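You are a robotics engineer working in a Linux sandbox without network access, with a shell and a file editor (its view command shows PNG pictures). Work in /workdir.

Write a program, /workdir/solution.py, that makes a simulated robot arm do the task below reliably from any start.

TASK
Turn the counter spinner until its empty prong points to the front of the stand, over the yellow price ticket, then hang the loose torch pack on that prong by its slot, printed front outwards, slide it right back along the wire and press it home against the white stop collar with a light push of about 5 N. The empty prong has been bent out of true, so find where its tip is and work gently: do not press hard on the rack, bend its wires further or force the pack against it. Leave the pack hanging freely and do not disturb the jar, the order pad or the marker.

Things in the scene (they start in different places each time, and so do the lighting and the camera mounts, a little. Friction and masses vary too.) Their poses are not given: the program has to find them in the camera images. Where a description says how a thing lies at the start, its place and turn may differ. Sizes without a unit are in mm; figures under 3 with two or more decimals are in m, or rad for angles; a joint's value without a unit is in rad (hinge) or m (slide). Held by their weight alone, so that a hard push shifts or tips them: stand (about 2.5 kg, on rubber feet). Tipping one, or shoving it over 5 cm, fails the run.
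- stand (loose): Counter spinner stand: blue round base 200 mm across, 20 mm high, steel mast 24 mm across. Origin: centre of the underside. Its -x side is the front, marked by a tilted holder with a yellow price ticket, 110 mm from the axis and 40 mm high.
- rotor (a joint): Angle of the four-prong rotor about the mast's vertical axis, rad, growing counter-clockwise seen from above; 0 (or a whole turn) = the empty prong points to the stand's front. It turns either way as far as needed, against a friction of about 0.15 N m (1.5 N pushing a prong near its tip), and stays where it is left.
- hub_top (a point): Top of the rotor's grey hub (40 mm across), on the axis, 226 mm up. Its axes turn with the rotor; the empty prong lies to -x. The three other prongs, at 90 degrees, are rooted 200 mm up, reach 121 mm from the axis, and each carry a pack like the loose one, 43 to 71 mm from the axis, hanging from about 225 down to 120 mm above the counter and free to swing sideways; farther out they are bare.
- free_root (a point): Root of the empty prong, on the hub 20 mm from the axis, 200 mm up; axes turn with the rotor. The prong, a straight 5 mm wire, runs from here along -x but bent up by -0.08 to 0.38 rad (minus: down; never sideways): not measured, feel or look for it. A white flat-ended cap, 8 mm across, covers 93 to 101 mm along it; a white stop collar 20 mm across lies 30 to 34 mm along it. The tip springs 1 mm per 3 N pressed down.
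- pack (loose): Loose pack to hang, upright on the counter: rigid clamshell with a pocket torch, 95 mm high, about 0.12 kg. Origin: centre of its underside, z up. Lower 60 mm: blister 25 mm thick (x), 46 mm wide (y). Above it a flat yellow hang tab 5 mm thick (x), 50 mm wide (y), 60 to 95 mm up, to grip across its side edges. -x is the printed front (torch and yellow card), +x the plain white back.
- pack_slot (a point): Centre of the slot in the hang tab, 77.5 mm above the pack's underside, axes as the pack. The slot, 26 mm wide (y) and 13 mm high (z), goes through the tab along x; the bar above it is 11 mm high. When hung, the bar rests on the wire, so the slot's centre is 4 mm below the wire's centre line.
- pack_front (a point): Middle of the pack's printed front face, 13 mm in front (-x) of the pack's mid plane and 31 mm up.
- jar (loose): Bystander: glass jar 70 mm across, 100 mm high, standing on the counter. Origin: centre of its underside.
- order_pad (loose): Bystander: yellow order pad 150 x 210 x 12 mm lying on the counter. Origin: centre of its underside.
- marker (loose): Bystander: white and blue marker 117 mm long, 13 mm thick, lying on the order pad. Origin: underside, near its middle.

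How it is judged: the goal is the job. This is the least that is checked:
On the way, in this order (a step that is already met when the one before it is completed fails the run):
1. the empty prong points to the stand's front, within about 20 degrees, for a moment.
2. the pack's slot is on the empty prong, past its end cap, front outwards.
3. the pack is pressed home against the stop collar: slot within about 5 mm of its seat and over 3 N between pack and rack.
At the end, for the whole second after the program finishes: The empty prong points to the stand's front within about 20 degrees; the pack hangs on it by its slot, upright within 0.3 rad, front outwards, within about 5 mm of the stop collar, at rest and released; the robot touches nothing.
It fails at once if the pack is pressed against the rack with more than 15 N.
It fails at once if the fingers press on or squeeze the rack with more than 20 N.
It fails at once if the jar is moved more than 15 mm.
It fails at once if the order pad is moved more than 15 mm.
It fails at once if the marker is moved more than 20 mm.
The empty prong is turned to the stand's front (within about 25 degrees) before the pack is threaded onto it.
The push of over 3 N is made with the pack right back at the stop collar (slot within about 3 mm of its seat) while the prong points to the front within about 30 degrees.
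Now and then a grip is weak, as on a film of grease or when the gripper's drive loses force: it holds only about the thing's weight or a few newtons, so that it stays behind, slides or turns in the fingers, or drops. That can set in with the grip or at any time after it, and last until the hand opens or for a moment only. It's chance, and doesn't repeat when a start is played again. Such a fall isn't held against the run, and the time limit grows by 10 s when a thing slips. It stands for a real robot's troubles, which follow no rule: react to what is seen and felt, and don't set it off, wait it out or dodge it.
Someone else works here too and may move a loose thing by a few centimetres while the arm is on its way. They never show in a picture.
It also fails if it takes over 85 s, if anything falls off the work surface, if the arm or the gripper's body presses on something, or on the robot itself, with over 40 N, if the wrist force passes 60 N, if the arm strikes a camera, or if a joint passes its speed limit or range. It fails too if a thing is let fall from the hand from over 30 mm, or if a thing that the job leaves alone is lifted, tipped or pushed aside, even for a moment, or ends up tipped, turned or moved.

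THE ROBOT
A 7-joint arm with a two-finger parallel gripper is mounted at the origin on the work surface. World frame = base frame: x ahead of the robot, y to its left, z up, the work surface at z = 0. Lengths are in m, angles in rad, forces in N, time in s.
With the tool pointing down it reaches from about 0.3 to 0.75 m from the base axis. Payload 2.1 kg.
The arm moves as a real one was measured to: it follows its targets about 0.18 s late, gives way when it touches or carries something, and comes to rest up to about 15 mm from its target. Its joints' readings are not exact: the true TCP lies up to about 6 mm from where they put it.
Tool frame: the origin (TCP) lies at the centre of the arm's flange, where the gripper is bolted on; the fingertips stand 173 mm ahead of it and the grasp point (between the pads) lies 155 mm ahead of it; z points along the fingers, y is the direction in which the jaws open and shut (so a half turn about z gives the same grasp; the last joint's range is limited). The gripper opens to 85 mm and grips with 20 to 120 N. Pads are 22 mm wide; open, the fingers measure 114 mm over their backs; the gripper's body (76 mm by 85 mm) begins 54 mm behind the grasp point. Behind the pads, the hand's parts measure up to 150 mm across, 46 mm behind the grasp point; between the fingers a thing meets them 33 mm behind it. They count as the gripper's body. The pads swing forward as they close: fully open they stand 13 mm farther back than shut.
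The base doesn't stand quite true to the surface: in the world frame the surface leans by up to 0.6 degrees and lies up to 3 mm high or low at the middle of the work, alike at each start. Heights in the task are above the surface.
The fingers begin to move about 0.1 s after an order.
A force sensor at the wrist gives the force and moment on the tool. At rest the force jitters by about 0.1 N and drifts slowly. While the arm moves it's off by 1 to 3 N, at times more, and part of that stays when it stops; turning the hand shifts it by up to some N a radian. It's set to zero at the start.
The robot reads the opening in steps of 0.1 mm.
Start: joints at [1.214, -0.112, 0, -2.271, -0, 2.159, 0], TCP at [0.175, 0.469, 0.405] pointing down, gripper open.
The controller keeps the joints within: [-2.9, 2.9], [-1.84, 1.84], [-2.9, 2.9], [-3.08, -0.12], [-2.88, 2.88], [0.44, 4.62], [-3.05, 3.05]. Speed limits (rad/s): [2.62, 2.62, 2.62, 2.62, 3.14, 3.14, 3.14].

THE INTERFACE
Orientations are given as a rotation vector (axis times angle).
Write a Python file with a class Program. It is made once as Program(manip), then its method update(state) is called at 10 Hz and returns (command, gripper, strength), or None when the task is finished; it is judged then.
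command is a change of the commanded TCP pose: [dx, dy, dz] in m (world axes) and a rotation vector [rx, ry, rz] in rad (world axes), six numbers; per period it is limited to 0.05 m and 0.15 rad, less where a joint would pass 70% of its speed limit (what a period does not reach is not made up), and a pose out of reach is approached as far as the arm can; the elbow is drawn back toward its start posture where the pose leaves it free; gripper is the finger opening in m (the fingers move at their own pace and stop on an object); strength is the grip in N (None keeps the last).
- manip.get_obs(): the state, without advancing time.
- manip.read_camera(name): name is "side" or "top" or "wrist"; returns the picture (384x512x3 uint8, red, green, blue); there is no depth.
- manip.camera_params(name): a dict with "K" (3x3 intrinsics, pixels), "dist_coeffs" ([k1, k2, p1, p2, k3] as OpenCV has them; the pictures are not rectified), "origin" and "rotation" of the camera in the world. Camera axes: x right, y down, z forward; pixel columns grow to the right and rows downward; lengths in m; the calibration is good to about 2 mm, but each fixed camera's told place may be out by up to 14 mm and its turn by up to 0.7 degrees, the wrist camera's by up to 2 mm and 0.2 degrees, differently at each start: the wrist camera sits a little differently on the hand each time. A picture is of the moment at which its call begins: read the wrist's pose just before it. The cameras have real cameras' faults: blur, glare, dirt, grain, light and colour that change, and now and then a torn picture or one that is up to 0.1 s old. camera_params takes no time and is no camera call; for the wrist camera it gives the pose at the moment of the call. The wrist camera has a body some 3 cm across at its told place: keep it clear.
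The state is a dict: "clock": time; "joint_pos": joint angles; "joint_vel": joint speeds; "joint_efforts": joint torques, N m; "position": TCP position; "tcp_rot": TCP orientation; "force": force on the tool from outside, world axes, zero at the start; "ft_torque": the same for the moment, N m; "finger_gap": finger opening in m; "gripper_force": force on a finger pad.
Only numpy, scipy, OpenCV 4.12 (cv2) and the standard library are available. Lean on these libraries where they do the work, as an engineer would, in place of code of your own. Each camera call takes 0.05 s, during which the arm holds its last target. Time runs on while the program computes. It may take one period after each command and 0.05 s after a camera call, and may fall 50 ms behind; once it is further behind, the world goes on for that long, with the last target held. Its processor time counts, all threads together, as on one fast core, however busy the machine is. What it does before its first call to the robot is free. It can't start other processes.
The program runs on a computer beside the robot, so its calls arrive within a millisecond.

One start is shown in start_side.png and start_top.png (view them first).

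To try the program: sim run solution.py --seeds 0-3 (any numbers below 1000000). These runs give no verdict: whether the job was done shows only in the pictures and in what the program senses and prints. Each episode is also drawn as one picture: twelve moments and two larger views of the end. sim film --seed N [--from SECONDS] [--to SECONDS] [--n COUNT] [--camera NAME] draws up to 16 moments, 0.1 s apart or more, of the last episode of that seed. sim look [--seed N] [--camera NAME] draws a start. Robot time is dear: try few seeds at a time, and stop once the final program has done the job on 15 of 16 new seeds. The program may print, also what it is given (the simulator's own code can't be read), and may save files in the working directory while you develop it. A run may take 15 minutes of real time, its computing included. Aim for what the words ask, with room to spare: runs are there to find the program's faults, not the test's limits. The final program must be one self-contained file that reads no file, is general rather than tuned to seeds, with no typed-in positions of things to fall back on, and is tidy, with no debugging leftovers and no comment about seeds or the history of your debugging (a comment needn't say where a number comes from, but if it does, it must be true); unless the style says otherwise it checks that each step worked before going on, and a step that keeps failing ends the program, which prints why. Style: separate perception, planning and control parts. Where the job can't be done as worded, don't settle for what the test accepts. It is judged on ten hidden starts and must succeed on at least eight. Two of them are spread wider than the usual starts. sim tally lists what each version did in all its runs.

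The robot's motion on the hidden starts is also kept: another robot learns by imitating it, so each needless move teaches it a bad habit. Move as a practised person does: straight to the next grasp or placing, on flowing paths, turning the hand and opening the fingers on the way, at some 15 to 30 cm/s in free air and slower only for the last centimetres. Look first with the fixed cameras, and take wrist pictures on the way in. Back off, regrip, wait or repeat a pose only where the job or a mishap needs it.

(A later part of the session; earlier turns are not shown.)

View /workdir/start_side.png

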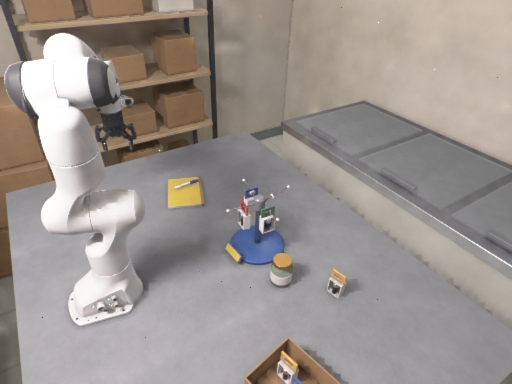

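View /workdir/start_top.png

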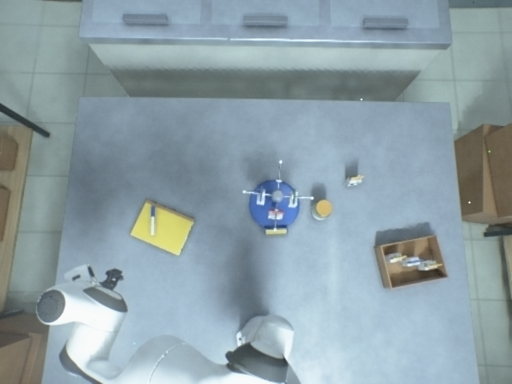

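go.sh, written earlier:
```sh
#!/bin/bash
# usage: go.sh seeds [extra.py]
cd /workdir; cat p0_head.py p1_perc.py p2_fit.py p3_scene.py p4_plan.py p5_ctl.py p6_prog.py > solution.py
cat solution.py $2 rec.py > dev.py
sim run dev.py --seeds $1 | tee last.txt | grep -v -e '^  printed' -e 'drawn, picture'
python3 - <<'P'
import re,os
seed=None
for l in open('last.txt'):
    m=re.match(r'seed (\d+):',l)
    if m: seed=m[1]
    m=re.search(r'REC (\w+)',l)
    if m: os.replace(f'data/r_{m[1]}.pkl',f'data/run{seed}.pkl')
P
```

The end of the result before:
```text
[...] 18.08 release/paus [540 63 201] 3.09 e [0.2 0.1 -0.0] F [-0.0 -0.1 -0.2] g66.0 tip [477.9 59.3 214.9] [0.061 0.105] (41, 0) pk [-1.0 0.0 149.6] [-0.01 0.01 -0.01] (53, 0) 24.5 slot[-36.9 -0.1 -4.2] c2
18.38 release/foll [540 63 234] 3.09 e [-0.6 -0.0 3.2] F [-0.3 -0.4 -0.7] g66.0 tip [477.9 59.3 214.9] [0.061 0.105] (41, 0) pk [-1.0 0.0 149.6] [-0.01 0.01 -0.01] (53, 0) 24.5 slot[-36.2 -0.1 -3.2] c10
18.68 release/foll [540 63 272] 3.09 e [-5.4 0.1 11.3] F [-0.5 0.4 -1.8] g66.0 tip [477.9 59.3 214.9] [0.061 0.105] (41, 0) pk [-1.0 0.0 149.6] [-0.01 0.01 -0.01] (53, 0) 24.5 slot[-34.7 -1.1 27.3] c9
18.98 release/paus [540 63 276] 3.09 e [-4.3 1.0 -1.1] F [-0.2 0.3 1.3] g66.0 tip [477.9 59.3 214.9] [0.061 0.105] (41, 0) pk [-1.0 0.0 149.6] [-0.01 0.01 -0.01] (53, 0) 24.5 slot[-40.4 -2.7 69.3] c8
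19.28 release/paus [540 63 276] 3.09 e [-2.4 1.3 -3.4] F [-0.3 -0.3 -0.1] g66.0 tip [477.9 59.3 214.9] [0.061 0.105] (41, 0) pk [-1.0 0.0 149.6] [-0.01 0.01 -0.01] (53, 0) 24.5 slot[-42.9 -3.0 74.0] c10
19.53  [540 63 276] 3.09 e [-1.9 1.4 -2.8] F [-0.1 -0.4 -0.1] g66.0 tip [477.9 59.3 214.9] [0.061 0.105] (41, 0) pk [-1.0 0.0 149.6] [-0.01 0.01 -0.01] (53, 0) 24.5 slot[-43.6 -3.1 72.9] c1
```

```bash
cd /workdir; tail -3 last.txt; python3 pic.py 3 1.3 2.3 2.6 5.0 7.0 8.0 8.9 12.9 13.5 14.4 15.3 16.4 19.3; cp $(grep -o '/workdir/pics/film.*png' last.txt) pics/b.png
```

View /workdir/pics/a.png

View /workdir/pics/b.png

```text
    REC c7e07a t=19.5
seed 3 drawn, picture: /workdir/pics/film_18_3.png
1 run
```

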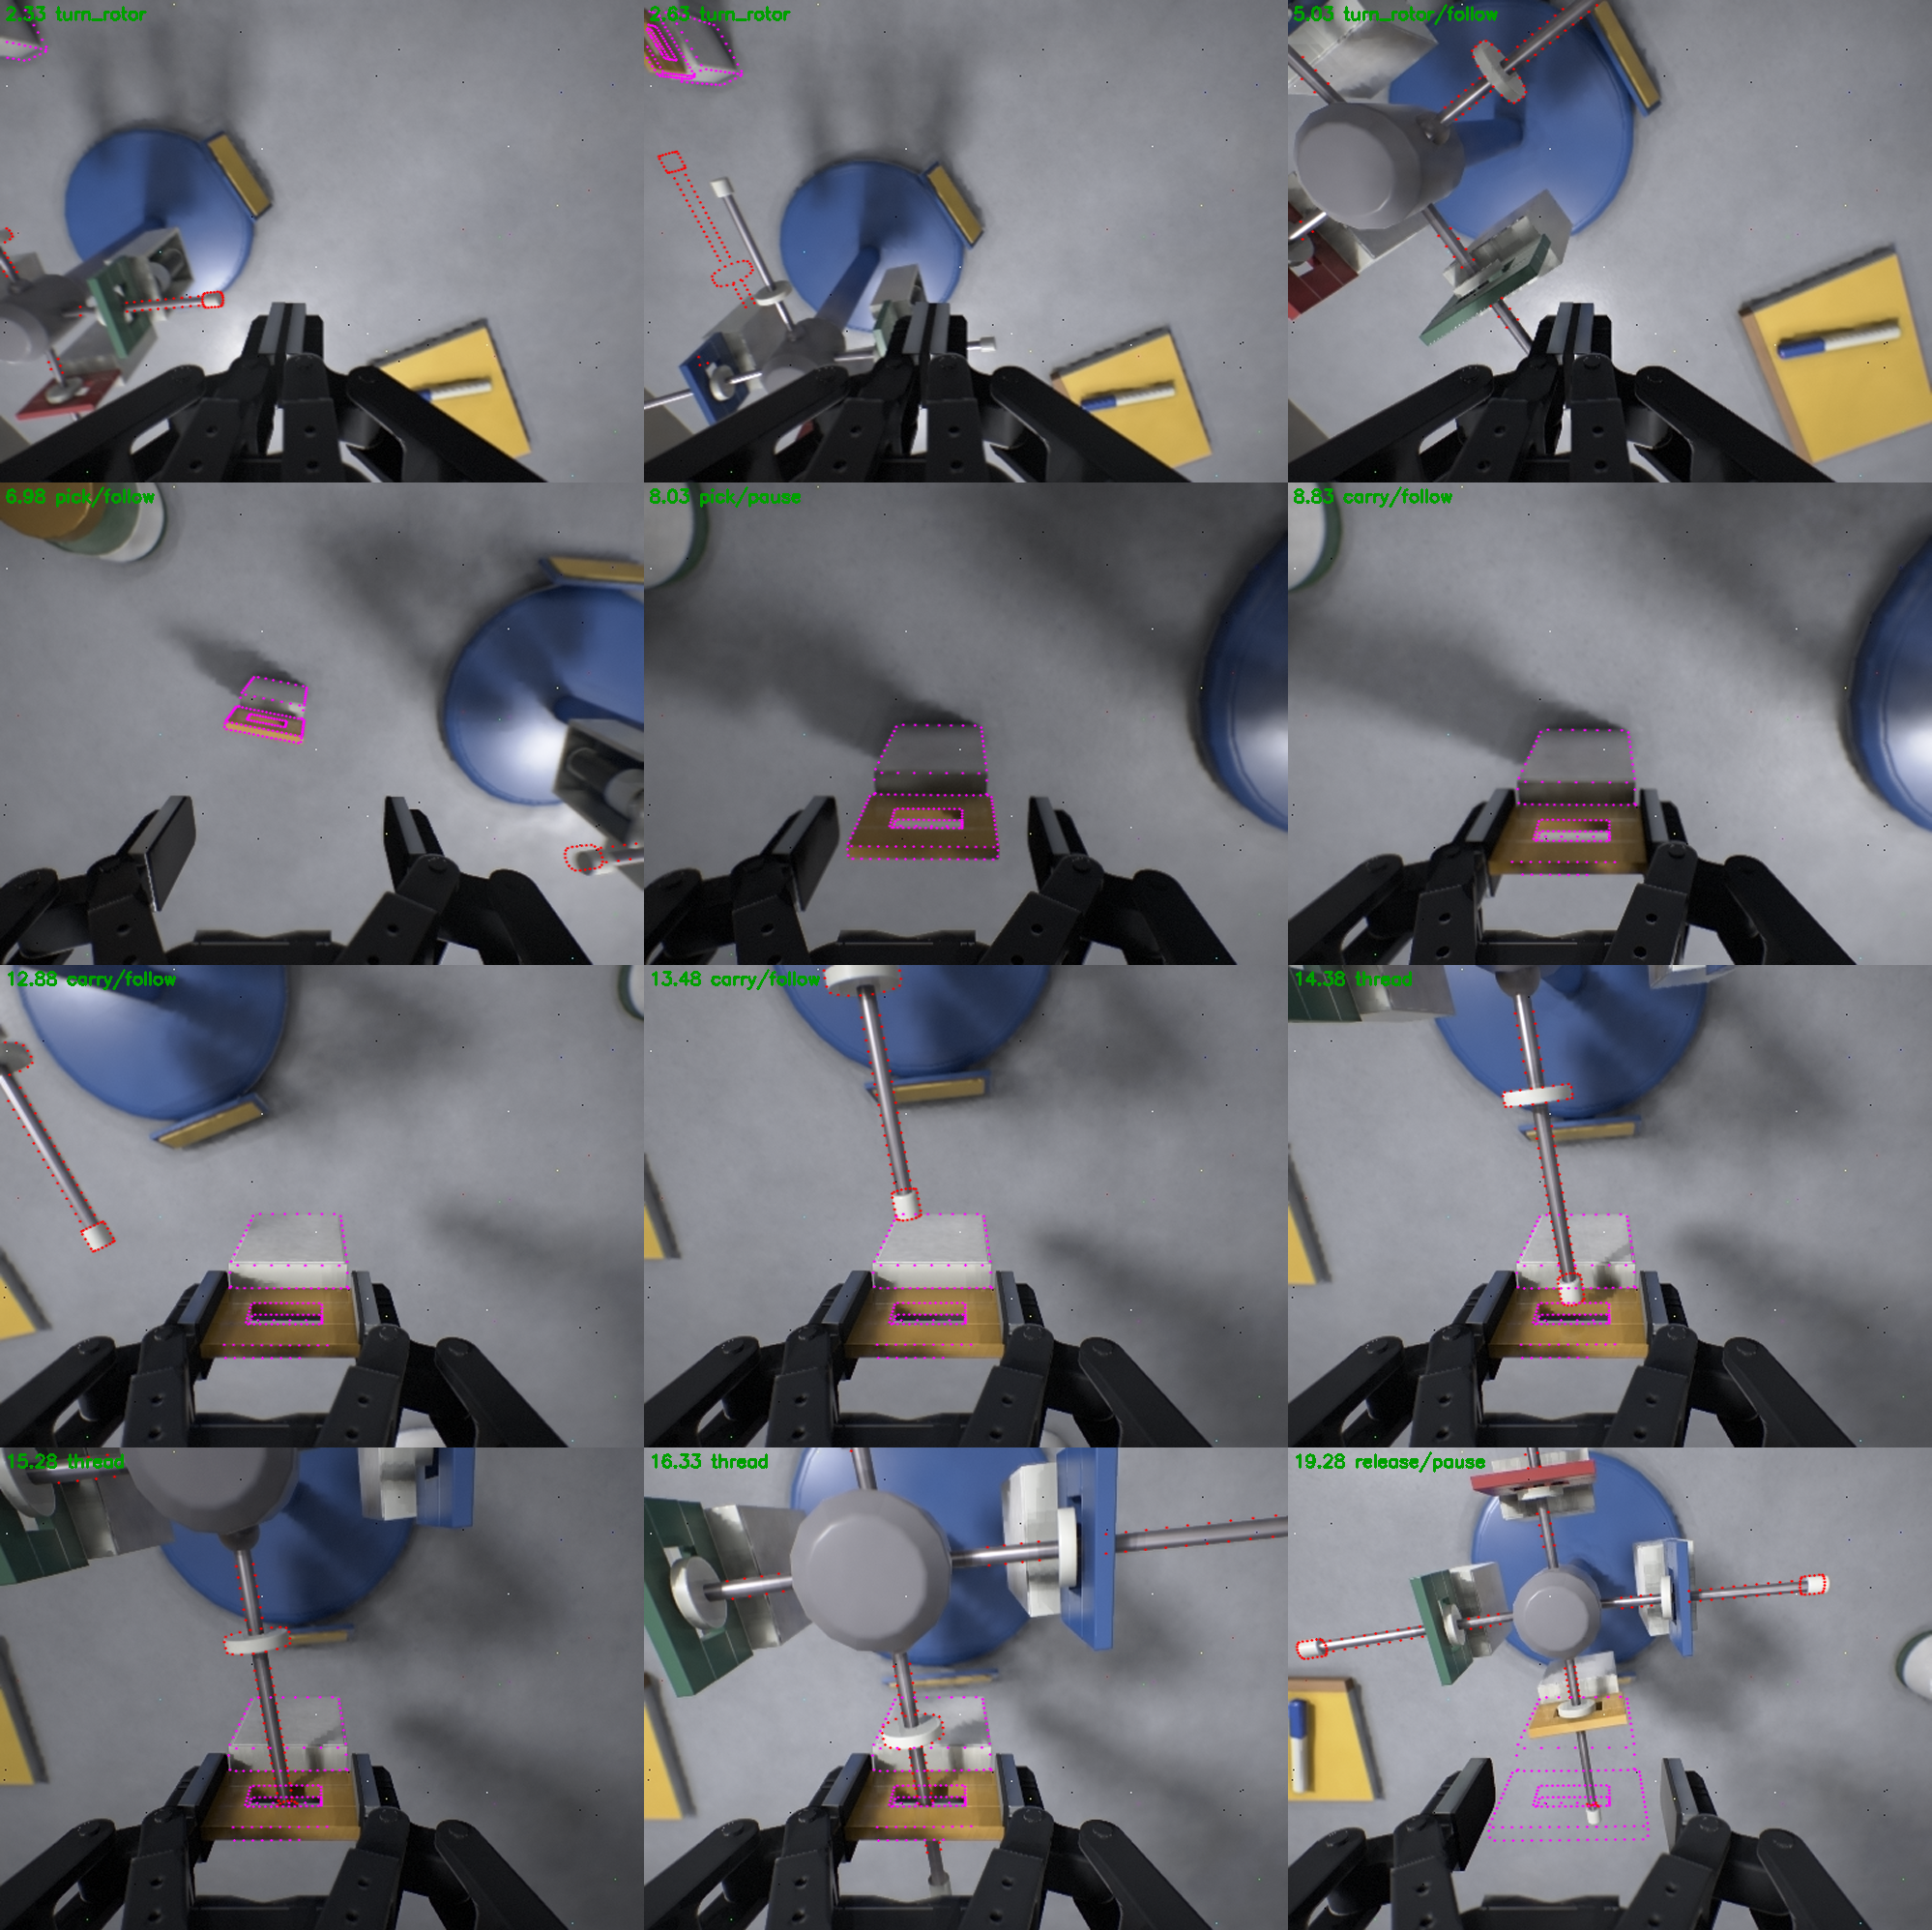

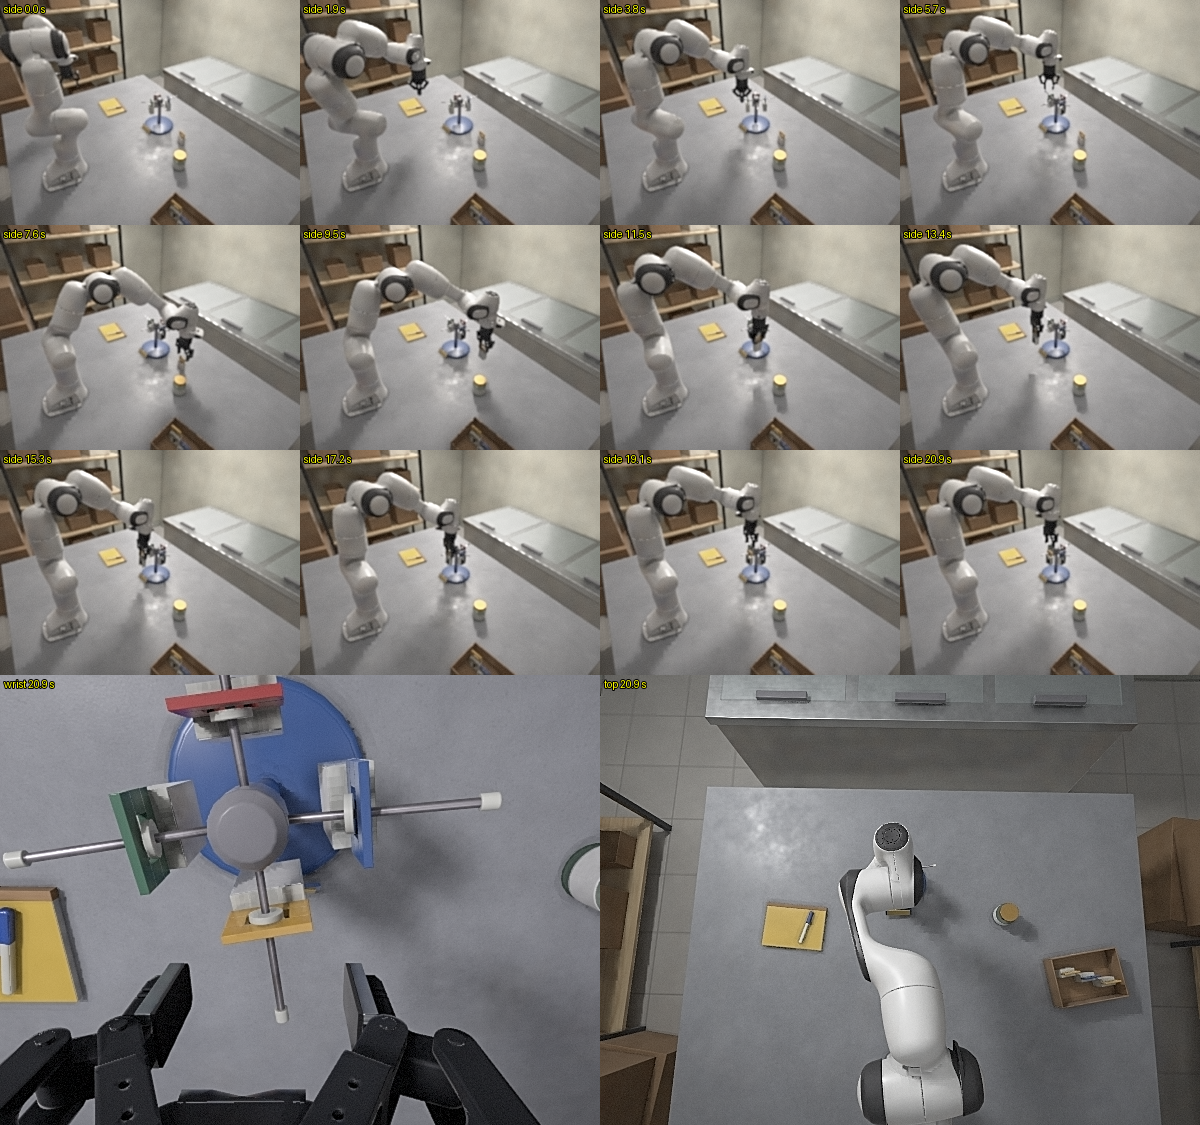

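```bash
cd /workdir; for s in 0 7 9 14; do ./go.sh $s; done; cat > ends.py <<'E'
exec(open('dbg.py').read())
import re,os
T=[]
for s in sys.argv[1:]:
    f=max(glob.glob(f'pics/film_*_{s}.png'),key=os.path.getmtime);im=cv2.imread(f)[675:];im=cv2.resize(im,None,fx=.8,fy=.8,interpolation=cv2.INTER_AREA)[:,:480]
    cv2.putText(im,s,(400,30),0,1,(0,0,255),2);T.append(im)
sheet(T,4,'pics/b.png')
E
python3 ends.py 0 7 9 14
```

View /workdir/pics/b.png

```text
seed 0: ran (21.35 s, 0.15 s of it while the program computed)
  peaks (forces smoothed over 0.04 s; joint_speed as a share of its limit): {'wrist_N': 4.9, 'joint_speed': 0.41}
    turned -0.27045632806880476 -0.24434609527920614
    REC 67b68b t=20.0
1 run
seed 7: ran (20.11 s, 0.16 s of it while the program computed)
  peaks (forces smoothed over 0.04 s; joint_speed as a share of its limit): {'wrist_N': 5.45, 'joint_speed': 0.44}
    turned -0.1405506792779596 -0.11962634015954635
    REC 8ec5e4 t=18.7
1 run
seed 9: ran (21.26 s, 0.16 s of it while the program computed)
  peaks (forces smoothed over 0.04 s; joint_speed as a share of its limit): {'wrist_N': 5.02, 'joint_speed': 0.38}
    turned 0.06740482791748056 0.16962634015954617
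    REC b96488 t=19.9
1 run
seed 14: ran (21.02 s, 0.12 s of it while the program computed)
  peaks (forces smoothed over 0.04 s; joint_speed as a share of its limit): {'wrist_N': 4.14, 'joint_speed': 0.41}
    turned 0.14104621753551586 0.21453292519943298
    Stopped: blocked
    REC 5dbcb6 t=19.6
1 run
```

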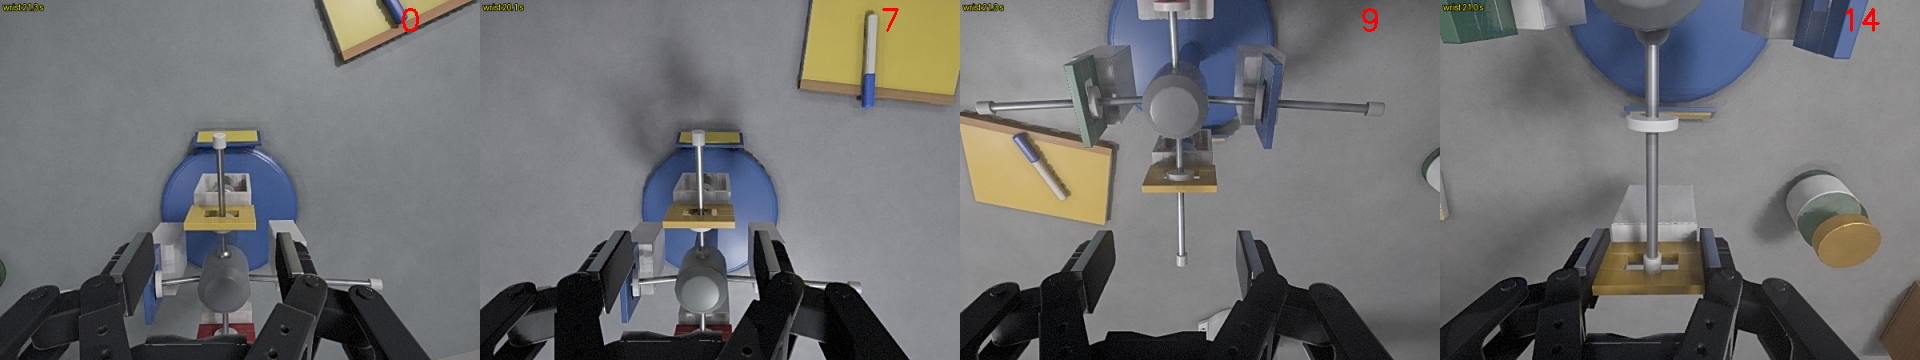

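```bash
cd /workdir; python3 show.py 14 12 99 2 | cut -c1-220; python3 show.py 9 5 12 4| cut -c1-220;  python3 pic.py 9 1.3 7.5 9.5 13; cp pics/a.png pics/c.png;  python3 pic.py 14 1.3 17.3 18 19.5; cp pics/a.png pics/d.png; python3 pic.py 0 1.3 13.5 14.2 14.9; python3 -c "
import cv2,numpy as np
cv2.imwrite('pics/a.png',np.vstack([cv2.imread('pics/%s.png'%k) for k in 'cda']))"
```

View /workdir/pics/a.png

```text
12.03 carry/follow [692 -195 204] 2.21 e [-1.7 -0.9 11.2] F [-0.5 1.1 -0.8] g49.1 tip [527.4 -9.1 219.9] [0.168 0.174] (14, 0) pk [2.0 -0.4 151.1] [0.00 -0.01 0.00] (6, 0) 3.9 slot[45.9 -206.6 -31.8] c22
12.32 carry/follow [679 -193 212] 1.94 e [-4.8 2.6 2.3] F [0.9 0.3 -0.6] g49.1 tip [527.4 -9.1 219.9] [0.168 0.174] (14, 0) pk [2.0 -0.4 151.1] [0.00 -0.01 0.00] (8, 0) 4.8 slot[31.7 -211.5 8.3] c22
12.62 carry/follow [665 -191 216] 1.67 e [-6.5 0.2 2.1] F [-0.3 0.3 -0.0] g49.1 tip [527.4 -9.1 219.9] [0.168 0.174] (14, 0) pk [1.8 -0.4 151.0] [0.00 -0.01 0.00] (10, 0) 5.8 slot[20.2 -205.2 13.1] c22
12.93 carry/follow [652 -188 220] 1.40 e [-6.2 0.6 3.0] F [-0.3 1.2 -2.4] g49.1 tip [527.4 -9.1 219.9] [0.168 0.174] (14, 0) pk [1.7 -0.4 151.0] [0.00 -0.01 0.00] (12, 0) 6.7 slot[6.9 -201.0 14.1] c21
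13.22 carry/follow [638 -186 224] 1.13 e [-5.1 0.9 1.3] F [0.9 0.8 -1.7] g49.1 tip [527.4 -9.1 219.9] [0.168 0.174] (14, 0) pk [1.8 -0.4 151.0] [0.00 -0.01 0.00] (14, 0) 7.7 slot[-7.6 -196.6 17.5] c22
13.53 carry/follow [624 -184 228] 0.86 e [-4.1 0.7 0.5] F [-0.0 -0.5 -0.8] g49.1 tip [527.4 -9.1 219.9] [0.168 0.174] (14, 0) pk [1.8 -0.6 151.1] [0.00 -0.01 0.00] (16, 0) 8.6 slot[-21.9 -191.7 19.8] c22
13.82 carry/follow [611 -182 233] 0.59 e [-3.1 0.6 0.3] F [0.5 -0.6 -2.2] g49.1 tip [527.4 -9.1 219.9] [0.168 0.174] (14, 0) pk [1.8 -0.6 151.1] [0.00 -0.01 0.00] (18, 0) 9.6 slot[-36.1 -187.2 21.9] c29
14.12 carry/follow [597 -179 237] 0.32 e [-2.1 0.5 0.1] F [0.9 0.5 -2.3] g49.1 tip [527.4 -9.1 219.9] [0.168 0.174] (14, 0) pk [1.7 -0.6 151.1] [0.00 -0.01 0.00] (20, 0) 10.5 slot[-50.3 -182.8 23.8] c29
14.43 carry/follow [585 -175 240] 0.05 e [-1.1 0.2 -0.1] F [0.6 0.7 -1.8] g49.1 tip [527.4 -9.1 219.9] [0.168 0.174] (14, 0) pk [1.6 -0.6 151.0] [0.00 -0.01 0.00] (22, 0) 11.5 slot[-64.3 -178.0 25.5] c29
14.72 carry/follow [573 -169 241] -0.22 e [-0.2 -0.2 -0.4] F [0.1 -0.9 -2.0] g49.1 tip [527.4 -9.1 219.9] [0.168 0.174] (14, 0) pk [1.6 -0.5 150.9] [0.00 -0.01 0.00] (24, 0) 12.4 slot[-76.7 -171.6 26.3] c28
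15.03 carry/follow [563 -161 241] -0.49 e [0.4 -0.3 -0.3] F [-0.5 -0.8 -0.1] g49.1 tip [527.4 -9.1 219.9] [0.168 0.174] (14, 0) pk [1.6 -0.6 150.8] [0.00 -0.01 0.00] (26, 0) 13.4 slot[-87.0 -163.4 25.4] c27
15.32 carry/follow [553 -153 241] -0.76 e [0.9 0.8 0.0] F [1.8 1.1 -2.1] g49.1 tip [527.4 -9.1 219.9] [0.168 0.174] (14, 1) pk [1.6 -0.6 150.8] [0.00 -0.01 0.00] (28, 0) 14.3 slot[-96.2 -155.3 23.5] c36
15.62 carry/follow [542 -147 243] -1.04 e [0.7 0.6 0.7] F [0.6 0.6 -1.8] g49.1 tip [527.1 -10.6 222.2] [0.155 0.174] (16, 0) pk [1.6 -0.5 150.8] [0.00 -0.01 0.00] (30, 0) 15.3 slot[-102.0 -145.1 19.8] c34
15.93 carry/follow [532 -140 243] -1.31 e [1.1 2.3 0.3] F [-0.2 0.2 -1.8] g49.1 tip [527.1 -10.7 222.5] [0.154 0.174] (17, 1) pk [1.6 -0.5 150.8] [0.00 -0.01 0.00] (32, 0) 16.2 slot[-112.5 -139.2 19.4] c44
16.23 carry/follow [522 -132 245] -1.57 e [0.5 0.8 -0.1] F [0.1 0.3 -1.2] g49.1 tip [526.6 -11.5 224.1] [0.170 0.174] (18, 0) pk [1.6 -0.5 150.8] [0.00 -0.01 0.00] (34, 0) 17.2 slot[-122.2 -127.7 16.4] c42
16.52 carry/follow [512 -125 247] -1.84 e [0.2 -1.5 1.1] F [0.1 0.6 -1.6] g49.1 tip [525.8 -12.2 226.1] [0.171 0.174] (19, 0) pk [1.5 -0.5 150.8] [0.00 -0.01 0.00] (36, 0) 18.1 slot[-129.2 -115.9 14.0] c28
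16.82 carry/follow [503 -114 244] -2.11 e [-0.5 -3.0 -0.1] F [-0.6 0.2 -0.4] g49.1 tip [527.4 -10.7 222.3] [0.167 0.174] (20, 0) pk [1.5 -0.4 150.7] [0.00 -0.01 0.00] (38, 0) 19.1 slot[-140.1 -106.9 18.8] c30
17.12 carry/follow [495 -96 240] -2.38 e [0.7 -0.5 -1.6] F [-0.9 -0.9 -0.0] g49.1 tip [527.4 -10.6 221.4] [0.168 0.174] (22, 0) pk [1.5 -0.4 150.6] [0.00 -0.01 0.00] (40, 0) 20.0 slot[-148.5 -95.5 16.2] c27
17.43 carry/follow [490 -64 235] -2.64 e [0.9 0.3 0.0] F [-0.3 0.3 -0.3] g49.1 tip [527.0 -10.7 221.4] [0.169 0.174] (24, 0) pk [1.4 -0.4 150.5] [0.00 -0.01 0.00] (42, 0) 21.0 slot[-151.1 -74.0 10.4] c29
17.73 carry/follow [487 -32 228] -2.87 e [4.7 3.1 -1.3] F [0.3 0.5 -0.7] g49.1 tip [526.0 -10.6 220.3] [0.164 0.173] (26, 0) pk [1.4 -0.5 150.5] [0.00 -0.00 0.00] (44, 0) 21.9 slot[-152.7 -43.1 7.2] c29
18.02 carry/follow [489 -19 222] -2.96 e [5.8 1.2 -1.8] F [1.6 0.0 -1.3] g49.1 tip [523.3 -10.5 216.4] [0.156 0.173] (28, 0) pk [1.4 -0.5 150.4] [0.00 -0.00 0.00] (46, 0) 22.9 slot[-147.5 -13.1 6.7] c30
18.32 carry/follow [499 -14 218] -2.97 e [4.9 -0.9 -0.5] F [-0.5 -0.4 -2.2] g49.1 tip [522.2 -10.5 215.6] [0.153 0.173] (30, 0) pk [1.3 -0.5 150.4] [0.00 -0.00 0.00] (48, 0) 23.8 slot[-139.9 -0.6 1.7] c28
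18.62 carry/follow [509 -12 216] -2.97 e [5.7 -0.0 0.3] F [0.2 0.5 -1.4] g49.1 tip [521.7 -10.3 215.4] [0.151 0.173] (32, 0) pk [1.3 -0.5 150.3] [0.00 -0.00 0.00] (50, 0) 24.8 slot[-128.4 0.6 -0.8] c28
18.93 thread [514 -11 215] -2.97 e [3.1 0.1 0.7] F [0.7 -0.3 -2.0] g49.1 tip [520.9 -10.2 215.3] [0.149 0.173] (34, 0) pk [1.2 -0.5 150.2] [0.00 -0.00 0.00] (52, 0) 25.7 slot[-116.1 0.1 -1.0] c30
19.23 thread [520 -10 214] -2.97 e [1.8 -0.2 0.7] F [-0.0 -0.0 -1.7] g49.1 tip [521.0 -10.1 215.4] [0.149 0.173] (35, 1) pk [1.2 -0.4 150.2] [0.00 -0.00 0.00] (54, 0) 26.6 slot[-109.5 0.4 -1.0] c29
19.52 thread [527 -9 213] -2.97 e [1.0 -0.5 -0.1] F [-0.2 0.1 -1.6] g49.1 tip [522.3 -9.8 216.1] [0.148 0.173] (36, 0) pk [1.2 -0.4 150.2] [0.00 -0.00 0.00] (56, 0) 27.2 slot[-104.0 0.7 -0.9] c39
5.05 turn_rotor/p [576 54 219] -0.08 e [6.7 -2.0 1.4] F [-1.7 1.0 -0.1] g0.0 tip [629.1 256.4 230.3] [-2.004 0.284] (2, 0) pk [528.0 -293.6 77.5] [0.00 0.00 0.00] (0, 0) 0.3  c2
5.60 turn_rotor/f [564 56 262] -0.19 e [-4.7 0.5 8.7] F [0.2 -0.5 -0.7] g0.0 tip [460.9 147.2 231.2] [0.049 0.284] (5, 0) pk [528.0 -293.6 77.5] [0.00 0.00 0.00] (0, 0) 0.3  c21
6.20 pick/follow [558 -0 278] -0.21 e [-3.3 -6.0 -4.6] F [-0.3 2.1 -0.3] g5.9 tip [464.8 144.1 232.6] [0.073 0.301] (4, 0) pk [528.0 -293.6 77.5] [0.00 0.00 0.00] (0, 0) 0.3  c23
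6.80 pick/follow [543 -152 231] 0.11 e [-3.0 -7.4 -7.5] F [-0.6 0.2 -0.3] g74.0 tip [465.3 144.0 233.6] [0.072 0.307] (6, 2) pk [526.1 -311.8 80.2] [-0.00 -0.01 0.09] (1, 0) 0.3  c47
7.40 pick/follow [528 -294 184] 0.45 e [0.7 -13.5 -4.1] F [0.2 -0.5 0.7] g74.0 tip [465.3 144.0 233.6] [0.072 0.307] (6, 2) pk [526.4 -311.1 81.9] [-0.00 -0.01 0.11] (5, 0) 0.3  c26
8.00 pick/follow [526 -310 116] 0.48 e [1.0 2.3 -7.4] F [-0.1 -0.3 -0.1] g74.0 tip [465.3 144.0 233.6] [0.072 0.307] (6, 2) pk [526.4 -310.4 82.8] [-0.01 -0.00 0.10] (9, 0) -0.2  c24
8.60 pick/follow [526 -310 83] 0.48 e [-1.1 0.2 -3.2] F [-0.6 0.0 0.2] g74.0 tip [465.3 144.0 233.6] [0.072 0.307] (6, 2) pk [526.5 -309.9 82.6] [-0.01 -0.00 0.10] (13, 0) -0.9  c25
9.05 pick/pause [526 -310 83] 0.48 e [-1.0 -0.2 2.0] F [0.1 -0.6 -0.9] g61.2 tip [465.3 144.0 233.6] [0.072 0.307] (6, 2) pk [526.6 -309.8 82.5] [-0.01 -0.00 0.10] (14, 0) -0.9  c2
9.55 carry/follow [526 -310 110] 0.48 e [-0.2 0.5 3.3] F [0.2 -0.6 -2.3] g49.5 tip [465.3 144.0 233.6] [0.072 0.307] (6, 2) pk [-0.9 -0.9 151.3] [0.01 0.00 0.00] (2, 0) 1.0 slot[-29.6 -457.8 -133.5] c22
10.15 carry/follow [522 -292 208] 0.62 e [-2.0 1.6 12.8] F [-1.0 -1.0 -2.5] g49.5 tip [465.3 144.0 233.6] [0.072 0.307] (6, 2) pk [-0.6 -0.8 151.4] [0.01 0.00 0.01] (6, 0) 0.8 slot[-52.0 -456.6 -57.8] c22
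10.75 carry/follow [506 -220 235] 1.16 e [-7.4 6.1 3.8] F [-0.2 -0.8 -1.4] g49.5 tip [465.3 144.0 233.6] [0.072 0.307] (6, 2) pk [-0.7 -0.9 151.3] [0.01 0.00 0.01] (10, 0) 0.9 slot[-74.5 -402.0 -2.1] c21
11.35 carry/follow [487 -146 255] 1.70 e [-5.9 6.4 4.7] F [-0.6 -1.0 -2.9] g49.5 tip [465.3 144.0 233.6] [0.072 0.307] (6, 2) pk [-0.8 -1.0 151.1] [0.01 -0.00 0.01] (14, 0) 1.1 slot[-93.7 -330.1 15.3] c22
11.95 carry/follow [452 -52 257] 2.24 e [-8.7 8.6 3.2] F [0.7 -0.4 -1.4] g49.5 tip [465.3 144.0 233.6] [0.072 0.307] (6, 2) pk [-0.8 -1.0 151.0] [0.01 -0.00 0.01] (18, 0) 2.0 slot[-115.2 -244.2 18.9] c23
```

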